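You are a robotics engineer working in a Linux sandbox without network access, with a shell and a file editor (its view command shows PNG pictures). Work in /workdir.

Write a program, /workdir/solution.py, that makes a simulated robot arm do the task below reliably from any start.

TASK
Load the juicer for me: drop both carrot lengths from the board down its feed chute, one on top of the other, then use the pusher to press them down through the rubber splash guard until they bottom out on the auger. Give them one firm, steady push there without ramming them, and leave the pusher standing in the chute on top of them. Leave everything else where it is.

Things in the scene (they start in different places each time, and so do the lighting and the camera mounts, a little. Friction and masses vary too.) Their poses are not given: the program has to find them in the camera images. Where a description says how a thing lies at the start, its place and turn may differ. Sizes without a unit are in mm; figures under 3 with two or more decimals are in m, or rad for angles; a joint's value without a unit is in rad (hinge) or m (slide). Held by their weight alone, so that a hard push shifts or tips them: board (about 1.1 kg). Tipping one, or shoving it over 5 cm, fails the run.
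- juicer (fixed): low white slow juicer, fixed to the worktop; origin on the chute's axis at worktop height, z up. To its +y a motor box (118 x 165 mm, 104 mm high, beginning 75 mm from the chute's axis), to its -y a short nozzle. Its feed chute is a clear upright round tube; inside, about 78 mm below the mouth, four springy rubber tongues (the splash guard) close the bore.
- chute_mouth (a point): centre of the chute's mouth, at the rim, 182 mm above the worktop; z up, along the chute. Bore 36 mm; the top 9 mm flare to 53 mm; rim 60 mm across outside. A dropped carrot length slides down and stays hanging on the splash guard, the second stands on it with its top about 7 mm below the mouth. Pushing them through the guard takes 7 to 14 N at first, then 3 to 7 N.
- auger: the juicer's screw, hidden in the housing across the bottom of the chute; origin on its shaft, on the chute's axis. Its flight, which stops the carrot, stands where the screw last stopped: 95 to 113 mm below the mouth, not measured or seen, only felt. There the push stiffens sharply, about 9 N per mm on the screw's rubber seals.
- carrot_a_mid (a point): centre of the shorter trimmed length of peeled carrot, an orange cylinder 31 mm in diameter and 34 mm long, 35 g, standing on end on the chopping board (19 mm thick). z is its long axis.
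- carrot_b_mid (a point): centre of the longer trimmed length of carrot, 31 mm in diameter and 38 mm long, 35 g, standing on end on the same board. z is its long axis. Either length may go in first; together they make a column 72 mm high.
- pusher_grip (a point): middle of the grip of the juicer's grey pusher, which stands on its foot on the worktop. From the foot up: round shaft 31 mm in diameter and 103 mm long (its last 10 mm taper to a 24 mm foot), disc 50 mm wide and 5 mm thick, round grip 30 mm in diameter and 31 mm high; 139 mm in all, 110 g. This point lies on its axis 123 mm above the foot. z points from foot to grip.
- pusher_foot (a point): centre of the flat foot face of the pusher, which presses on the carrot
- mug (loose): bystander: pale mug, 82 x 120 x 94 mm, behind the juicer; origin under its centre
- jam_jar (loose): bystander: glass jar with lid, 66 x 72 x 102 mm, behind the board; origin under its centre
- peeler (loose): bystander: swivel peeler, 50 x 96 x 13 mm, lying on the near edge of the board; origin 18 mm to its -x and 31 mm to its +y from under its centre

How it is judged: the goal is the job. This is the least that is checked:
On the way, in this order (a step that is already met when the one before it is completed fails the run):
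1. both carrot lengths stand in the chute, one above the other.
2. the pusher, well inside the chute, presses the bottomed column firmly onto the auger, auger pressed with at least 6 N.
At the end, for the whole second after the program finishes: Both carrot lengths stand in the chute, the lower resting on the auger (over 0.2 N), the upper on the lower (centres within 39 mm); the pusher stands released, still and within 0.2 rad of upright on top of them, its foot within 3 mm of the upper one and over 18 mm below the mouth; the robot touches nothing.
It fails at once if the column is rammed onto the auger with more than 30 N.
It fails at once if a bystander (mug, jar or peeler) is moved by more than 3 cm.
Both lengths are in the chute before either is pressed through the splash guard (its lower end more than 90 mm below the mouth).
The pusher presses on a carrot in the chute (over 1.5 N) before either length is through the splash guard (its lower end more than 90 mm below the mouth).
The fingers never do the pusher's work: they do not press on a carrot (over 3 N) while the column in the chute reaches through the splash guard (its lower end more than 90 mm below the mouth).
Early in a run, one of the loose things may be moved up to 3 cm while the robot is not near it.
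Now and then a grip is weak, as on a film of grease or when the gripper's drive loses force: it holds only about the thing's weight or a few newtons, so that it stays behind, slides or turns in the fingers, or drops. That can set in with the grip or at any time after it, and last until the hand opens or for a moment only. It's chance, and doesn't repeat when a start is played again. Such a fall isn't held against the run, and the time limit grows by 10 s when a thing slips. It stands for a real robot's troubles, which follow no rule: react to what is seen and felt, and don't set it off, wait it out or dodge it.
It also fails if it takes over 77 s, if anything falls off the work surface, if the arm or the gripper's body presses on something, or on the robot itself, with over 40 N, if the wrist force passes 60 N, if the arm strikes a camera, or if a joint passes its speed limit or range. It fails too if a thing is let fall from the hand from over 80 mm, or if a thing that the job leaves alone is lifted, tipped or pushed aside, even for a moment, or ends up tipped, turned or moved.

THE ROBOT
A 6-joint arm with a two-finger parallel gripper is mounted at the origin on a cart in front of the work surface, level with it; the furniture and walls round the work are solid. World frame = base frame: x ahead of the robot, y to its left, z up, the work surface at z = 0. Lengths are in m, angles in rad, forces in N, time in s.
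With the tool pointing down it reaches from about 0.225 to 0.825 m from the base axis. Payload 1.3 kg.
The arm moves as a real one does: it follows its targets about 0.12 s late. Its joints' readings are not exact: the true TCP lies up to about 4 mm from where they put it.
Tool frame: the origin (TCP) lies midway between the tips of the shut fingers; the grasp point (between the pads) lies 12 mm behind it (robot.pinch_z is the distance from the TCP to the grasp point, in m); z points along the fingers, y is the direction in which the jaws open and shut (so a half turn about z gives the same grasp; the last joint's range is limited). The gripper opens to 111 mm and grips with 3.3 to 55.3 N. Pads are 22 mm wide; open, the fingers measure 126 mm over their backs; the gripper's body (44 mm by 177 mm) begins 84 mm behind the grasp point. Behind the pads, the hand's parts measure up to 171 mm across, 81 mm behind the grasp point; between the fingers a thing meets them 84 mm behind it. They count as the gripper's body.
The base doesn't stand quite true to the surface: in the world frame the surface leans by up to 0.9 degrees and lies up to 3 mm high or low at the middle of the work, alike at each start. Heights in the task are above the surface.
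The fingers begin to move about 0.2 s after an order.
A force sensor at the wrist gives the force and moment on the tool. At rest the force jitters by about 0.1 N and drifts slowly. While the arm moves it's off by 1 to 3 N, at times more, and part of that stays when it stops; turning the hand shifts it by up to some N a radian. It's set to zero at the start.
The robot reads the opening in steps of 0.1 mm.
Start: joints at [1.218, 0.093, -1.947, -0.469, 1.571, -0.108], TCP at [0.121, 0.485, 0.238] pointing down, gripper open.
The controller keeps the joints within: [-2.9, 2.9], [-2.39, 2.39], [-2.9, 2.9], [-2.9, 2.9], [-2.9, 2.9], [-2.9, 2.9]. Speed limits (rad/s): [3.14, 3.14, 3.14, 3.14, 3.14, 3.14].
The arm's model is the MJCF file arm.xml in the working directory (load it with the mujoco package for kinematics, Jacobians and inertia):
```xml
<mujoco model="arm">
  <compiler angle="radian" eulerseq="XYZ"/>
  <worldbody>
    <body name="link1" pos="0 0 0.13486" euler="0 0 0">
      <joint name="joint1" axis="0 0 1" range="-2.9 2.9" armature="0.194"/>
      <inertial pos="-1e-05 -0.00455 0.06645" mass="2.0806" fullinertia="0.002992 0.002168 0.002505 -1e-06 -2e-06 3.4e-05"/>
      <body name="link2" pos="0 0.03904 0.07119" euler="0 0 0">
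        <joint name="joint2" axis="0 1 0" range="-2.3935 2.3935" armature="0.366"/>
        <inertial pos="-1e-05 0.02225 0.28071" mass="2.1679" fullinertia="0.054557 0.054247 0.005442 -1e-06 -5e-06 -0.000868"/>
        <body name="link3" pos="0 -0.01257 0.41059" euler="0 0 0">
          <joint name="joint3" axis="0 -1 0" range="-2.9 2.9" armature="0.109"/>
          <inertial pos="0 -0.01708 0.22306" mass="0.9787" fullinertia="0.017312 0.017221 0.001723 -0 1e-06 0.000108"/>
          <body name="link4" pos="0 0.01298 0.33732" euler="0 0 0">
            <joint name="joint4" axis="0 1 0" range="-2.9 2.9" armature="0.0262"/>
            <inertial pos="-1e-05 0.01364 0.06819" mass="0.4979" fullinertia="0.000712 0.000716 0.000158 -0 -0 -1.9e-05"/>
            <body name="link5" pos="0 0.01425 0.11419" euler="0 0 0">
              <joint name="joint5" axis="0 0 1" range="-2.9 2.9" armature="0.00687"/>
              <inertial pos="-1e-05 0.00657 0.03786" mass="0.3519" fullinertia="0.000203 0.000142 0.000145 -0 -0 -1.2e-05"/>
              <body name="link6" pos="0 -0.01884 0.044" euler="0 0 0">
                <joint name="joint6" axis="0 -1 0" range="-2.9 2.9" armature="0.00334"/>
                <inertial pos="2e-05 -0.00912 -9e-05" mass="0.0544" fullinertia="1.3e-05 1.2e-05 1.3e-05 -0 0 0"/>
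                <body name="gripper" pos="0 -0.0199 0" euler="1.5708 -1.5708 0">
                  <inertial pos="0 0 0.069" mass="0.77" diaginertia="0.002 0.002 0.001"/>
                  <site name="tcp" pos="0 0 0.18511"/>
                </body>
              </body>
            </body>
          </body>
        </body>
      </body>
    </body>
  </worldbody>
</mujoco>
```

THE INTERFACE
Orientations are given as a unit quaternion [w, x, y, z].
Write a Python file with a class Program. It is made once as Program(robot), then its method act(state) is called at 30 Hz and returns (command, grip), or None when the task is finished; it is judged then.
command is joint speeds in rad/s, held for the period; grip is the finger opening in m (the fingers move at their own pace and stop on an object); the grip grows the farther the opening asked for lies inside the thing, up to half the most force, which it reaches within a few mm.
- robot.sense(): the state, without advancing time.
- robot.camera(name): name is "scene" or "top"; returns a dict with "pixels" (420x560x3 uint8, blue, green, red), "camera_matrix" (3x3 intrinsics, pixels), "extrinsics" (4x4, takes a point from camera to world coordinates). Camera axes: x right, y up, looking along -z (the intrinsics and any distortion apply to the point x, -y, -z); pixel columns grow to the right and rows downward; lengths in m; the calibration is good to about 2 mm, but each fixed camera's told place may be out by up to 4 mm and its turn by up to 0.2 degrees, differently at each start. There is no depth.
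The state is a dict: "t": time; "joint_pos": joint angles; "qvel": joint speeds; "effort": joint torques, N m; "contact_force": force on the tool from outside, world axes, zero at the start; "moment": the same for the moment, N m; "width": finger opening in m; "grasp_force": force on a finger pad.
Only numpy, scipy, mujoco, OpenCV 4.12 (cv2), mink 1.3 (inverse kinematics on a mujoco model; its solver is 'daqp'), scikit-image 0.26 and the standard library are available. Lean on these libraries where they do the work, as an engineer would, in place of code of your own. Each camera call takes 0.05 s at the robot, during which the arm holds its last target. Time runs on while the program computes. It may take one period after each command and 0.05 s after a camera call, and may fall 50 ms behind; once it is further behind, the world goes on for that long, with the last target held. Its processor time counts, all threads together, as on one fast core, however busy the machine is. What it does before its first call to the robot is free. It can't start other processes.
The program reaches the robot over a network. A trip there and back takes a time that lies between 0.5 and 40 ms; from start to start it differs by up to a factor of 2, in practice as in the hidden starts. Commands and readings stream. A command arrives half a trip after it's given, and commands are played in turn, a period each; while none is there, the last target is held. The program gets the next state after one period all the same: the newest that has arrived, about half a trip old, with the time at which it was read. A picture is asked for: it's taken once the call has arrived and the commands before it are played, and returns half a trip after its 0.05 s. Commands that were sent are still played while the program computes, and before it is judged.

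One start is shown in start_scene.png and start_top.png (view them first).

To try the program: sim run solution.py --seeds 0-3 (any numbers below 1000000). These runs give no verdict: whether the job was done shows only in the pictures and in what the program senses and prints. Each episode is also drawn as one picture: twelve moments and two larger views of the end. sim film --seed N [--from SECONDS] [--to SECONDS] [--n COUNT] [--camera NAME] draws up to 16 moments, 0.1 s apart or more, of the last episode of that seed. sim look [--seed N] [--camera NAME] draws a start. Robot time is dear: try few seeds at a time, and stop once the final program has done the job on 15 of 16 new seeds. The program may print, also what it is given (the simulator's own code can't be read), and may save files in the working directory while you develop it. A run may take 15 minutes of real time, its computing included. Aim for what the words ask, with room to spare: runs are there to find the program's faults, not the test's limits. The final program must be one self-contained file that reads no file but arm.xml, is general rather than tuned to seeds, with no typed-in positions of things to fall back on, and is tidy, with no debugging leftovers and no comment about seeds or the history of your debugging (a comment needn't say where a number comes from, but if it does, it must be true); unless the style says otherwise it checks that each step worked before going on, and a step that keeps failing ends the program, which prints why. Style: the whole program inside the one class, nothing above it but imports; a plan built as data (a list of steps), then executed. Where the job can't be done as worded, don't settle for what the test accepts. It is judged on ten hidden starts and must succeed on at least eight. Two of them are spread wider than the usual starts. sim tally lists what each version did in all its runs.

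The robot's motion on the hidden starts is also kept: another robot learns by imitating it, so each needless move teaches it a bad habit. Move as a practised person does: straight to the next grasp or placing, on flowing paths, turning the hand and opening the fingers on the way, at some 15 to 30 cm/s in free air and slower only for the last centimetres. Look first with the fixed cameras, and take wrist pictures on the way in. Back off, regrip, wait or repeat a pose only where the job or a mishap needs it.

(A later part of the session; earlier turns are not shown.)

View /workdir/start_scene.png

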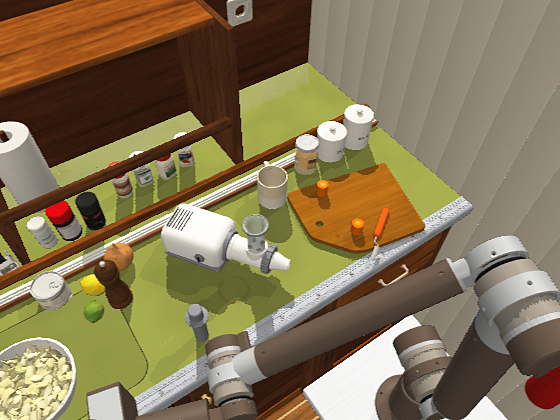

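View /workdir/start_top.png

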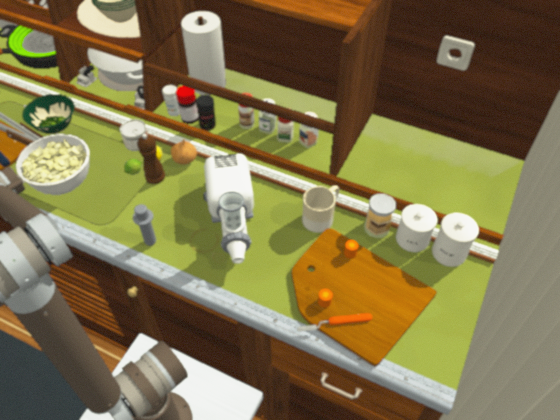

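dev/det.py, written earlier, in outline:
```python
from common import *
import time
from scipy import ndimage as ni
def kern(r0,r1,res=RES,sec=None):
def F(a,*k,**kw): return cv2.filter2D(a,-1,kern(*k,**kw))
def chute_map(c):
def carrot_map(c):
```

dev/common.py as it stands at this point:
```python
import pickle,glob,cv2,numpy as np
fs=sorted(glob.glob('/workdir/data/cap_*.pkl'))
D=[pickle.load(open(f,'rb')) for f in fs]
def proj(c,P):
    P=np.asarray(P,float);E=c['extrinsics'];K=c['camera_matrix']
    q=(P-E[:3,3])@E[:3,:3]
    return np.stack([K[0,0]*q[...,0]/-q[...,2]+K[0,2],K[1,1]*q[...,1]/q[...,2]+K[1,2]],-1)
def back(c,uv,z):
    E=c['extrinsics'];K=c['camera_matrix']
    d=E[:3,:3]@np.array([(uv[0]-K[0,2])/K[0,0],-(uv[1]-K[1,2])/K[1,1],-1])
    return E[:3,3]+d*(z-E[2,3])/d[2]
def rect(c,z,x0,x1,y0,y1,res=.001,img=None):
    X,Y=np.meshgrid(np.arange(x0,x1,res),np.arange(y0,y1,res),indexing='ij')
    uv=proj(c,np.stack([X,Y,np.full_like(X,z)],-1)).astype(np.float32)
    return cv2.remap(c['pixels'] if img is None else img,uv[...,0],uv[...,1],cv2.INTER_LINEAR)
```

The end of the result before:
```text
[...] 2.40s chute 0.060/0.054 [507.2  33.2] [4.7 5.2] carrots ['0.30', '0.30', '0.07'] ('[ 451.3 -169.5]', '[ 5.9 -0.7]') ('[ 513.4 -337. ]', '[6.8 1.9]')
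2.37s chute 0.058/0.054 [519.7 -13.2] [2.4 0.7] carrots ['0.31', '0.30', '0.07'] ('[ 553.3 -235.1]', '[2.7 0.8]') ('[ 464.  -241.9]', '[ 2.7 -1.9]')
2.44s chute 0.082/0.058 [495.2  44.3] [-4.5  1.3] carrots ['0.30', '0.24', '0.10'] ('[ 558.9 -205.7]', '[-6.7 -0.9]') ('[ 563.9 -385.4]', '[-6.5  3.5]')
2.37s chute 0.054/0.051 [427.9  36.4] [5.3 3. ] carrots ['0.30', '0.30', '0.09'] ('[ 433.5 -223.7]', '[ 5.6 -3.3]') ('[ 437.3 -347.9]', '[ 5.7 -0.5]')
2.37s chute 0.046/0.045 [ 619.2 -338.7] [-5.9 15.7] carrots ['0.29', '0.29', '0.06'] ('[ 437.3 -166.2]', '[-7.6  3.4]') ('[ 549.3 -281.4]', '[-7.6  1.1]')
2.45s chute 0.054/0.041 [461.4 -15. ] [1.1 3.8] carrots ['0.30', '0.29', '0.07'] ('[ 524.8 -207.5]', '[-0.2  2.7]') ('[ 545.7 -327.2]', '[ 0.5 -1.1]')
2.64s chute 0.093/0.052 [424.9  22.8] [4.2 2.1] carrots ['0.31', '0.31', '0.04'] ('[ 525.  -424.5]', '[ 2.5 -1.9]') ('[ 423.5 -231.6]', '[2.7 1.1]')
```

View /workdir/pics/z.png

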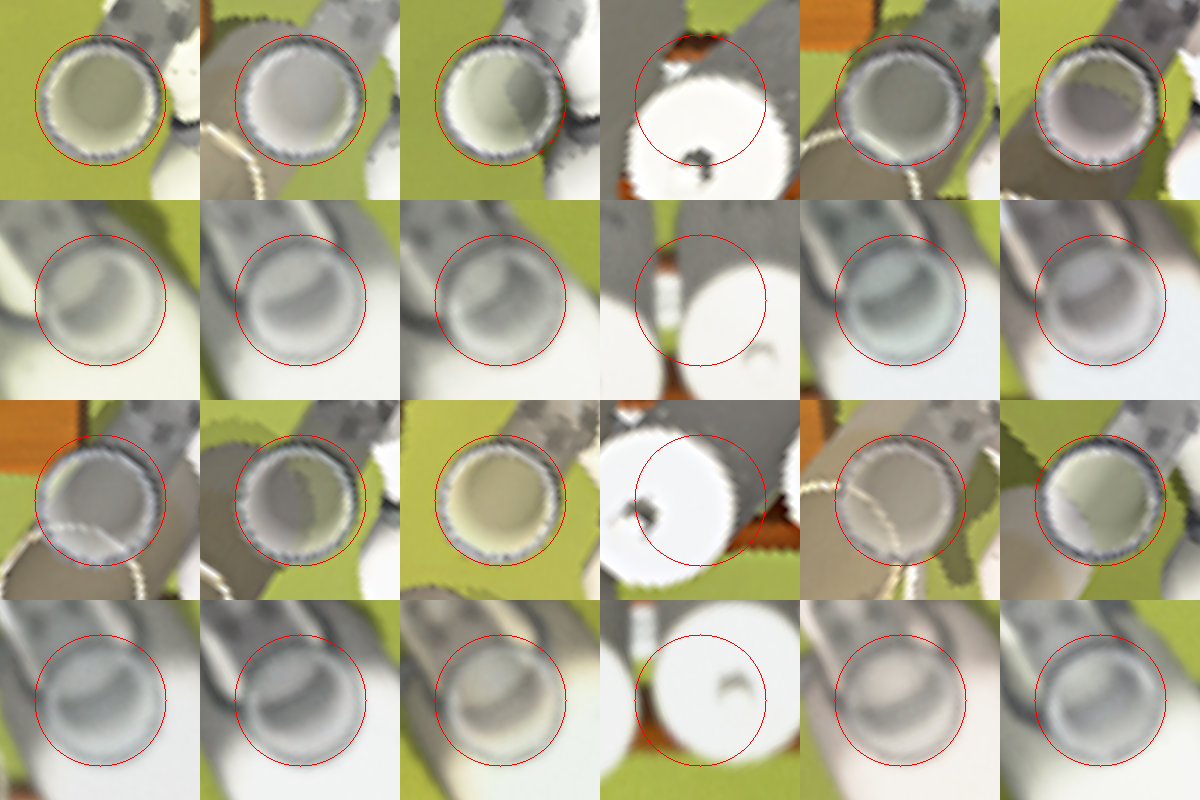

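```bash
cd /workdir; cat > dev/det2.py <<'E'
from det import *
cv2.setNumThreads(1)
def chute_map(c):
    im=rect(c,.182,*A,RES).astype(np.float32)
    L=np.log(im+30)
    gx=cv2.Scharr(L,-1,0,1)/32; gy=cv2.Scharr(L,-1,1,0)/32
    xx,yy,xy=(gx*gx).sum(2),(gy*gy).sum(2),(gx*gy).sum(2)
    nrm=xx+yy+3*.012**2
    k=kern(.023,.032); n=len(k)//2; i,j=np.mgrid[-n:n+1,-n:n+1]; th=2*np.arctan2(j,i)
    s=cv2.filter2D((xx-yy)/nrm,-1,k*np.cos(th))+cv2.filter2D(2*xy/nrm,-1,k*np.sin(th))
    return s
def grey(c):
    f=c['pixels'].astype(np.float32)+1
    hi=f.max(2); lo=f.min(2)
    return np.clip((.42-(hi-f[...,0])/hi)/.3,0,1)*np.clip((215-hi)/30,0,1)
if __name__=='__main__':
  np.set_printoptions(precision=1,suppress=True,linewidth=200)
  crops=[]
  for d in D:
    cs=[d[n][0] for n in('scene','top')]
    t=time.time();ms=[chute_map(c) for c in cs];t1=time.time()-t
    ch=peaks(ms,2)
    print('%.2fs %.2f'%(t1,time.time()-t),'chute %.3f/%.3f'%(ch[0][0],ch[1][0]),ch[0][1].mean(0)*1e3,(ch[0][1][0]-ch[0][1][1])*1e3,[m.max() for m in ms])
    row=[]
    for c in cs:
        sl=np.s_[230:390,150:290] if c is cs[0] else np.s_[140:300,110:250]
        row+=[c['pixels'][sl],cv2.cvtColor((grey(c)[sl]*255).astype(np.uint8),cv2.COLOR_GRAY2BGR)]
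    crops.append(np.hstack(row))
  cv2.imwrite('pics/z.png',cv2.resize(np.hstack([np.vstack(crops[:6]),np.vstack(crops[6:12])]),None,fx=1.7,fy=1.7))
E
python dev/det2.py
```

View /workdir/pics/z.png

```text
0.35s 0.36 chute 0.756/0.515 [422.  118.6] [ 4.  -1.8] [np.float32(0.84952307), np.float32(0.8314601)]
0.29s 0.30 chute 0.746/0.526 [498.7 -14.4] [-11.4   0.3] [np.float32(0.80656093), np.float32(0.8341725)]
0.27s 0.28 chute 0.695/0.526 [423.5 106.4] [-5.4  2.9] [np.float32(0.77622485), np.float32(0.80912274)]
0.20s 0.21 chute 0.664/0.513 [423.5   9.9] [2.6 0.2] [np.float32(0.78782946), np.float32(0.77926487)]
0.21s 0.21 chute 0.678/0.504 [513.9   6.9] [1.  3.8] [np.float32(0.7372052), np.float32(0.72884965)]
0.20s 0.20 chute 0.663/0.553 [510.2  33.9] [3.4 2.2] [np.float32(0.78732514), np.float32(0.8344115)]
0.20s 0.21 chute 0.654/0.529 [523.  -12.4] [ 1.5 -2. ] [np.float32(0.7002018), np.float32(0.83771366)]
0.19s 0.20 chute 0.714/0.527 [497.6  45.4] [-7.7 -0.8] [np.float32(0.79891264), np.float32(0.8048161)]
0.20s 0.21 chute 0.727/0.560 [429.1  37.1] [3.9 0.7] [np.float32(0.8370483), np.float32(0.8427965)]
0.19s 0.20 chute 0.625/0.552 [443.4  46.3] [-5.8  5.2] [np.float32(0.7139927), np.float32(0.8275932)]
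0.20s 0.21 chute 0.620/0.476 [462.1 -14.8] [-3.2  0.3] [np.float32(0.6775229), np.float32(0.7173261)]
0.20s 0.20 chute 0.733/0.503 [425.9  24.7] [2.2 2.1] [np.float32(0.78908575), np.float32(0.80417025)]
```

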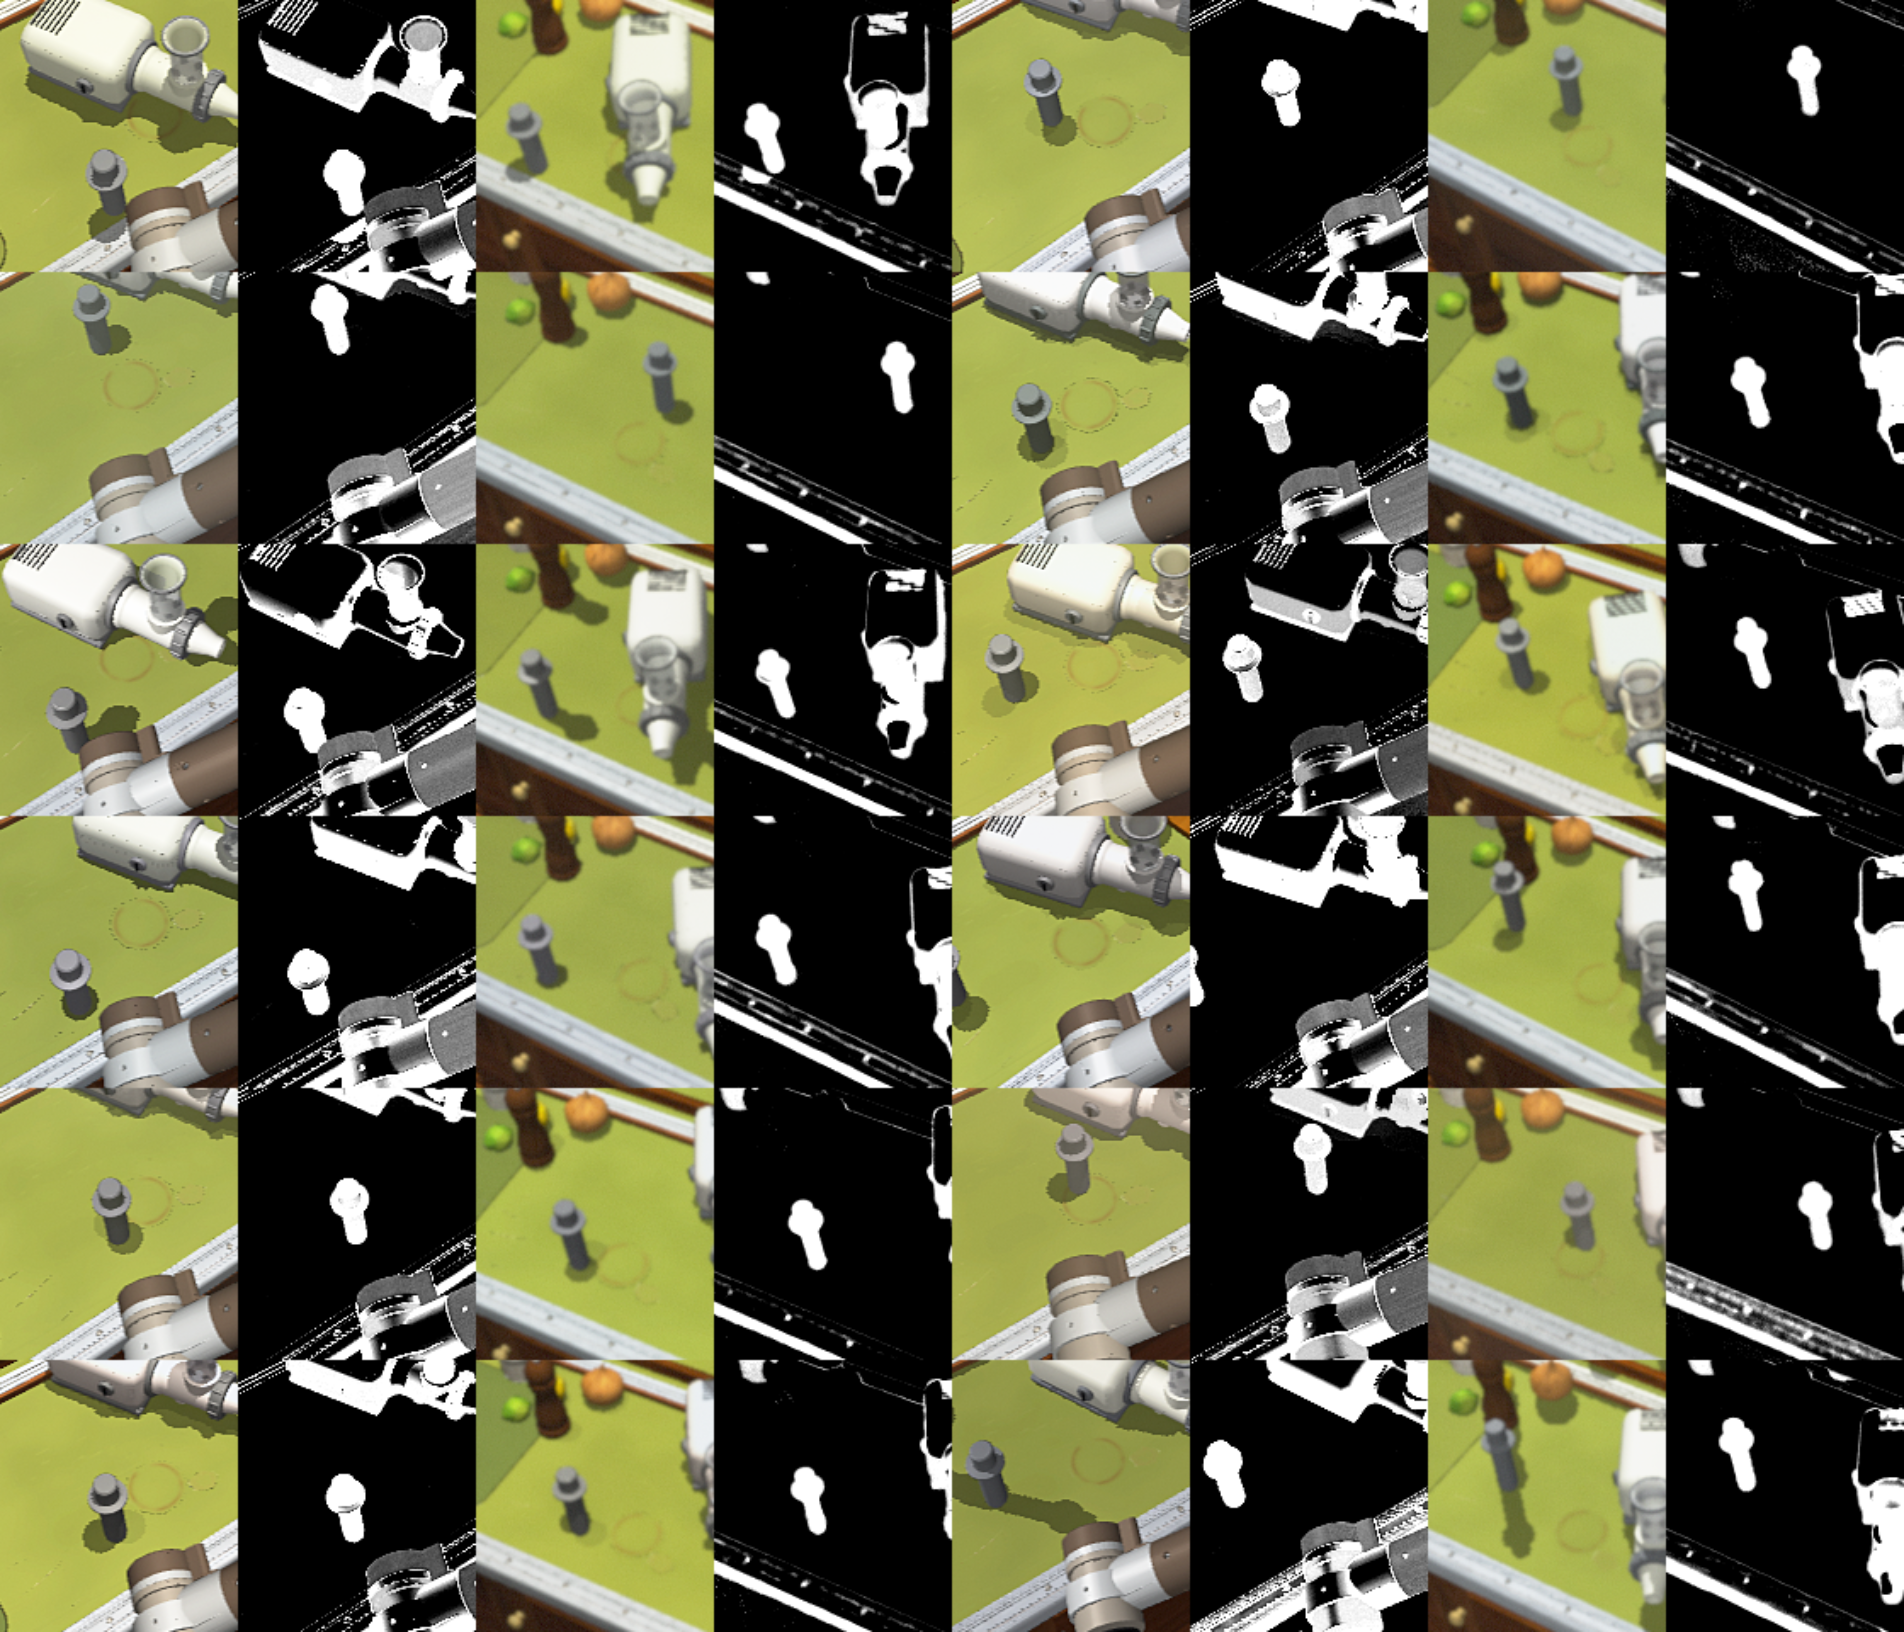

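```bash
cd /workdir; cat > dev/p1.py <<'E'
import cv2, mink, mujoco, numpy as np, pickle, time
from scipy import ndimage, optimize
from scipy.spatial.transform import Rotation
class Program:
    DT=1/30
    AREA=(.28,.70,-.52,.50)
    PUSHER=((0,.012,.010,.0155),(.010,.0155,.103,.0155),(.103,.025,.108,.025),(.108,.015,.139,.015))
    def __init__(s,robot):
        cv2.setNumThreads(1)
        s.robot=robot
        s.model=mujoco.MjModel.from_xml_path('arm.xml')
        s.cmd=mink.Configuration(s.model); s.meas=mink.Configuration(s.model)
        s.task=mink.FrameTask('tcp','site',1.,.3,lm_damping=1e-4)
        s.limits=[mink.ConfigurationLimit(s.model),mink.VelocityLimit(s.model,{f'joint{i}':2.2 for i in range(1,7)})]
        s.legs=[]; s.clock=0; s.grip=.111; s.log=[]; s.pics=[]; s.tag=''
        s.run=s.main()
    def act(s,st):
        s.st=st; s.meas.update(st['joint_pos']); s.tcp=s.meas.get_transform_frame_to_world('tcp','site').translation()
        r=next(s.run,None)
        s.log.append(dict(st,tcp=s.tcp.copy(),pose=s.pose().copy(),tag=s.tag,qc=s.cmd.q.copy(),grip=s.grip))
        if r is None: pickle.dump(dict(log=s.log,pics=s.pics),open('/workdir/data/run_%d.pkl'%time.time_ns(),'wb'))
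        return r
    def look(s):
        v=[s.robot.camera(n) for n in('scene','top')]; s.pics.append((s.tag,s.st['t'],s.pose().copy(),v)); return v
    @staticmethod
    def proj(c,P):
        E=c['extrinsics'];K=c['camera_matrix'];q=(P-E[:3,3])@E[:3,:3]
        return np.stack([K[0,0]*q[...,0]/-q[...,2]+K[0,2],K[1,1]*q[...,1]/q[...,2]+K[1,2]],-1)
    def rect(s,c,z,A,res,img=None):
        P=np.array([[A[0],A[2],z],[A[0],A[2]+100*res,z],[A[0]+100*res,A[2],z],[A[0]+100*res,A[2]+100*res,z]])
        H=cv2.getPerspectiveTransform(s.proj(c,P).astype('f'),np.array([[0,0],[100,0],[0,100],[100,100]],'f'))
        return cv2.warpPerspective(c['pixels'].astype('f') if img is None else img,H,(int((A[3]-A[2])/res),int((A[1]-A[0])/res)))
    def kern(s,r0,r1,res,sec=None):
        n=int(r1/res)+2; y,x=np.mgrid[-n:n+1,-n:n+1]*res; r=np.hypot(x,y)
        k=np.clip((r1-r)/res+.5,0,1)*(np.clip((r-r0)/res+.5,0,1) if r0>0 else 1)
        if sec is not None: k=k*(np.cos(np.arctan2(y,x)-sec)>.7)
        return (k/k.sum()).astype('f')
    def chute_map(s,c):
        L=np.log(s.rect(c,.182,s.AREA,.002)+30)
        gx=cv2.Scharr(L,-1,0,1)/32; gy=cv2.Scharr(L,-1,1,0)/32
        xx,yy,xy=(gx*gx).sum(2),(gy*gy).sum(2),(gx*gy).sum(2); nrm=xx+yy+3*.012**2
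        k=s.kern(.023,.032,.002); n=len(k)//2; i,j=np.mgrid[-n:n+1,-n:n+1]; th=2*np.arctan2(j,i)
        return cv2.filter2D((xx-yy)/nrm,-1,k*np.cos(th))+cv2.filter2D(2*xy/nrm,-1,k*np.sin(th))
    def carrot_map(s,c):
        b,g,r=cv2.split(s.rect(c,.055,s.AREA,.002)+1)
        F=lambda a,r0,r1,sec=None: cv2.filter2D(a,-1,s.kern(r0,r1,.002,sec))
        orange=np.clip((.72-g/r)/.08,0,1)*np.clip((.45-b/r)/.1,0,1)*np.clip((r-120)/60,0,1)
        ring=np.max([F(g,.010,.014,a) for a in np.arange(4)*np.pi/2],0)
        return np.clip(F(g,0,.006)/ring-1,0,.3)*F(orange,.010,.014)**2*np.clip((F(r,0,.006)/F(r,.010,.014)-.9)/.07,0,1)
    def pusher_map(s,c):
        f=c['pixels'].astype('f')+1; hi=f.max(2)
        m=np.clip((.42-(hi-f[...,0])/hi)/.3,0,1)*np.clip((215-hi)/30,0,1)
        return np.mean([cv2.filter2D(s.rect(c,z,s.AREA,.002,m),-1,s.kern(0,r,.002))-cv2.filter2D(s.rect(c,z,s.AREA,.002,m),-1,s.kern(r+.002,r+.008,.002)) for z,r in((.005,.013),(.04,.0155),(.105,.025),(.139,.015))],0)
    def peaks(s,ms,n,fr=.8):
        A=s.AREA
        j=np.sqrt(np.prod([ndimage.maximum_filter(np.maximum(m,0),9) for m in ms],0))+.01*sum(ms); out=[]
        for _ in range(n):
            i,k=np.unravel_index(j.argmax(),j.shape); ps=[]
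            for m in ms:
                w=m[max(i-6,0):i+7,max(k-6,0):k+7]; w=np.maximum(w-fr*w.max(),0)+1e-12
                ps.append((np.array(ndimage.center_of_mass(w))+[max(i-6,0),max(k-6,0)])*.002+[A[0],A[2]])
            print('peak',j[i,k],np.round(ps,4).tolist()); out.append(np.mean(ps,0)); j[max(i-12,0):i+13,max(k-12,0):k+13]=0
        return out
    def pose(s):
        p=s.base.copy()
        for t0,tc,tr,d in s.legs:
            def G(t):
                u=np.clip(t/tr,0,1); return tr*(u**3-u**4/2)+max(t-tr,0)
            p+=d*(G(s.clock-t0)-G(s.clock-t0-tc))/tc
        return p
    def goal(s): return s.base+sum(l[3] for l in s.legs)
    def leg(s,delay=0,speed=.27,ramp=.45,**to):
        g=s.goal(); d=np.zeros(5)
        for k,v in to.items(): i=('x','y','z','yaw','tilt').index(k); d[i]=v-g[i]
        tc=max(np.linalg.norm(d[:3])/speed,np.abs(d[3:]).max()/1.2,ramp*.7)
        s.legs.append((s.clock+delay,tc,ramp,d)); return delay+tc+ramp
    def tick(s):
        s.clock+=s.DT; p=s.pose()
        R=Rotation.from_euler('ZY',[p[3],np.pi+p[4]]).as_matrix()
        s.task.set_target(mink.SE3.from_rotation_and_translation(mink.SO3.from_matrix(R),p[:3]))
        v=mink.solve_ik(s.cmd,[s.task],s.DT,'daqp',1e-6,limits=s.limits); s.cmd.integrate_inplace(v,s.DT)
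        return v,s.grip
    def wait(s,T):
        for _ in range(int(np.ceil(T/s.DT))): yield s.tick()
    def main(s):
        s.cmd.update(s.st['joint_pos']); T=s.cmd.get_transform_frame_to_world('tcp','site'); R=T.rotation().as_matrix()
        s.base=np.r_[T.translation(),np.arctan2(-R[0,1],R[1,1]),0]; print(s.base,R)
        s.tag='start'; v=s.look()
        ch=s.peaks([s.chute_map(c) for c in v],1)[0]; cs=s.peaks([s.carrot_map(c) for c in v],2)
        yaw=np.round(s.base[3]/np.pi)*np.pi
        for c in cs:
            s.tag='go'; s.grip=.062
            s.leg(z=.24,ramp=.3); T=s.leg(.1,x=c[0],y=c[1],yaw=yaw); T=s.leg(T-.9,z=.10)
            yield from s.wait(T); s.tag='over'; s.look()
            yield from s.wait(s.leg(z=.038,speed=.12,ramp=.3)+.1)
            s.tag='close'; s.grip=.0; yield from s.wait(1.); s.look()
            s.tag='carry'; s.leg(z=.225); T=s.leg(.45,x=ch[0],y=ch[1]); yield from s.wait(T+.3)
            s.tag='hover'; s.look(); yield from s.wait(.3); s.tag='insert'; f0=s.st['contact_force'].copy()
            while s.tcp[2]>.187:
                f=s.st['contact_force']-f0
                s.base[:2]+=np.clip(np.sign(f[:2])*np.maximum(abs(f[:2])-1,0)*.003,-.01,.01)*s.DT
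                s.base[2]-=.025*np.clip(1-(f[2]-1.5)/3,-.2,1)*s.DT
                yield s.tick()
                if s.st['t']>60: return
            yield from s.wait(.3); s.look()
            s.tag='open'; s.grip=.05; yield from s.wait(.8); s.look()
        v=s.look(); p=s.peaks([s.pusher_map(c) for c in v],1)[0]
        s.tag='go'; s.grip=.065
        s.leg(z=.22,ramp=.3); T=s.leg(.2,x=p[0],y=p[1]); T=s.leg(T-.5,z=.113,speed=.12)
        yield from s.wait(T+.1); s.tag='close'; s.look(); s.grip=0; yield from s.wait(1.); s.look()
        s.tag='carry'; s.leg(z=.32); T=s.leg(.7,x=ch[0],y=ch[1]); yield from s.wait(T+.3)
        s.tag='hover'; s.look(); yield from s.wait(.3); s.tag='press'; f0=s.st['contact_force'].copy(); n=0
        while n<30 and s.st['t']<65:
            f=s.st['contact_force']-f0
            s.base[:2]+=np.clip(np.sign(f[:2])*np.maximum(abs(f[:2])-1,0)*.002,-.01,.01)*s.DT
            s.base[2]-=(.025 if s.tcp[2]>.297 else np.clip((19-f[2])*.0007,-.01,.01))*s.DT
            n+=f[2]>17.5
            yield s.tick()
        s.tag='ease'; s.look()
        while (s.st['contact_force']-f0)[2]>2:
            s.base[2]+=.004*s.DT; yield s.tick()
        s.tag='open'; s.grip=.06; yield from s.wait(.8)
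        yield from s.wait(s.leg(z=s.base[2]*0+s.goal()[2]+.07)+.3); s.tag='end'; s.look()
E
sim run dev/p1.py --seeds 0-1; ls pics data
```

```text
seed 0: ran (43.86 s, 0.47 s of it while the program computed)
  peaks (forces smoothed over 0.04 s; joint_speed as a share of its limit): {'wrist_N': 17.81, 'joint_speed': 0.31}
  printed:
    [ 0.12047001  0.48289831  0.23677247 -1.81618129  0.        ] [[ 0.24289861  0.97004197 -0.00434146]
     [ 0.97000067 -0.2429293  -0.00916868]
     [-0.00994867 -0.00198416 -0.99994854]]
    peak 0.74729115 [[0.4934, -0.0144], [0.5056, -0.0141]]
    peak 0.303 [[0.538, -0.3615], [0.549, -0.361]]
    peak 0.30293518 [[0.4551, -0.1991], [0.4649, -0.2022]]
    peak 0.3439094 [[0.5151, 0.144], [0.5237, 0.1418]]
seed 1: ran (46.4 s, 0.41 s of it while the program computed)
  peaks (forces smoothed over 0.04 s; joint_speed as a share of its limit): {'wrist_N': 19.08, 'joint_speed': 0.29}
  printed:
    [ 0.12046917  0.48289816  0.23677123 -1.81618347  0.        ] [[ 0.24290071  0.97004144 -0.0043424 ]
     [ 0.97000012 -0.24293141 -0.00917019]
     [-0.00995037 -0.00198468 -0.99994852]]
    peak 0.7573891 [[0.4243, 0.1175], [0.4212, 0.12]]
    peak 0.30588484 [[0.5287, -0.3009], [0.5249, -0.302]]
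    peak 0.30565244 [[0.4682, -0.1618], [0.4648, -0.1589]]
    peak 0.39514545 [[0.3788, 0.2653], [0.3767, 0.2692]]
seed 0 drawn, picture: /workdir/pics/film_14_0.png
seed 1 drawn, picture: /workdir/pics/film_14_1.png
2 run
data:
cap_1799219892706831258.pkl
cap_1799219893929046761.pkl
cap_1799219934447994013.pkl
cap_1799219944723098622.pkl
cap_1799219946120499109.pkl
cap_1799219946483605415.pkl
cap_1799219955449424838.pkl
cap_1799219963730907586.pkl
cap_1799219968247454754.pkl
cap_1799219969227183831.pkl
cap_1799219975812947708.pkl
cap_1799219980332327120.pkl
run_1799220369109218416.pkl
run_1799220422985171464.pkl

pics:
all0.png
all1.png
film_14_0.png
film_14_1.png
look_1.png
z.png
```

View /workdir/pics/film_14_0.png

```bash
cd /workdir; cat > dev/rv.py <<'E'
from common import *
import sys
np.set_printoptions(precision=1,suppress=True,linewidth=200)
R=sorted(glob.glob('/workdir/data/run_*.pkl'))
def load(i): return pickle.load(open(R[i],'rb'))
def plot(r,out,t0=0,t1=99):
    L=[l for l in r['log'] if t0<=l['t']<=t1]; t=np.array([l['t'] for l in L]); W=1900;H=230
    g=lambda k:np.array([l[k] for l in L]).reshape(len(L),-1)
    v=np.linalg.norm(np.gradient(g('tcp'),axis=0)/np.maximum(np.gradient(t),1e-3)[:,None],axis=1)[:,None]
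    S=[('force',g('contact_force')),('width/graspF',np.c_[g('width')*1e3,g('grasp_force')]),('tcp',g('tcp')*1e3),('err',np.clip((g('tcp')-g('pose')[:,:3])*1e3,-6,6)),('speed',v*100),('moment',g('moment'))]
    im=np.full((H*len(S),W,3),255,np.uint8); X=(t-t[0])/(t[-1]-t[0])*(W-60)+50
    for k,(n,a) in enumerate(S):
        lo,hi=a.min(),a.max()+1e-6; Y=lambda y:k*H+H-10-(y-lo)/(hi-lo)*(H-25)
        for y in np.linspace(lo,hi,6): cv2.line(im,(50,int(Y(y))),(W,int(Y(y))),(225,)*3); cv2.putText(im,'%.1f'%y,(0,int(Y(y))),0,.4,(0,0,0))
        for j in range(a.shape[1]): cv2.polylines(im,[np.c_[X,Y(a[:,j])].astype(np.int32)],False,[(0,0,255),(0,160,0),(255,0,0)][j],1,cv2.LINE_AA)
        cv2.putText(im,n,(60,k*H+28),0,.5,(0,0,0))
    for i in range(len(L)):
        if i==0 or L[i]['tag']!=L[i-1]['tag']: cv2.line(im,(int(X[i]),0),(int(X[i]),len(im)),(190,)*3); cv2.putText(im,'%s %.1f'%(L[i]['tag'],t[i]),(int(X[i]),10+12*(i%4)),0,.4,(0,0,0))
    cv2.imwrite(out,im)
def crops(r,out,sel=None,h=45,z=3,cols=7):
    cs=[]
    for i,(tag,t,p,v) in enumerate(r['pics']):
        if sel and not sel(i,tag,t): continue
        col=[]
        for c in v:
            u=proj(c,p[:3]-[0,0,.02]); im=cv2.resize(cv2.getRectSubPix(c['pixels'],(2*h,2*h),tuple(map(float,u))),None,fx=z,fy=z,interpolation=cv2.INTER_CUBIC)
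            cv2.putText(im,'%d %s %.1f'%(i,tag,t),(2,14),0,.5,(255,0,255)); col.append(im)
        cs.append(np.vstack(col))
    while len(cs)%cols: cs.append(cs[0]*0)
    cv2.imwrite(out,np.vstack([np.hstack(cs[i:i+cols]) for i in range(0,len(cs),cols)]))
if __name__=='__main__':
    r=load(int(sys.argv[1])); plot(r,'pics/plot.png',*map(float,sys.argv[2:])); crops(r,'pics/crops.png')
E
python dev/rv.py -2
```

View /workdir/pics/plot.png

View /workdir/pics/crops.png

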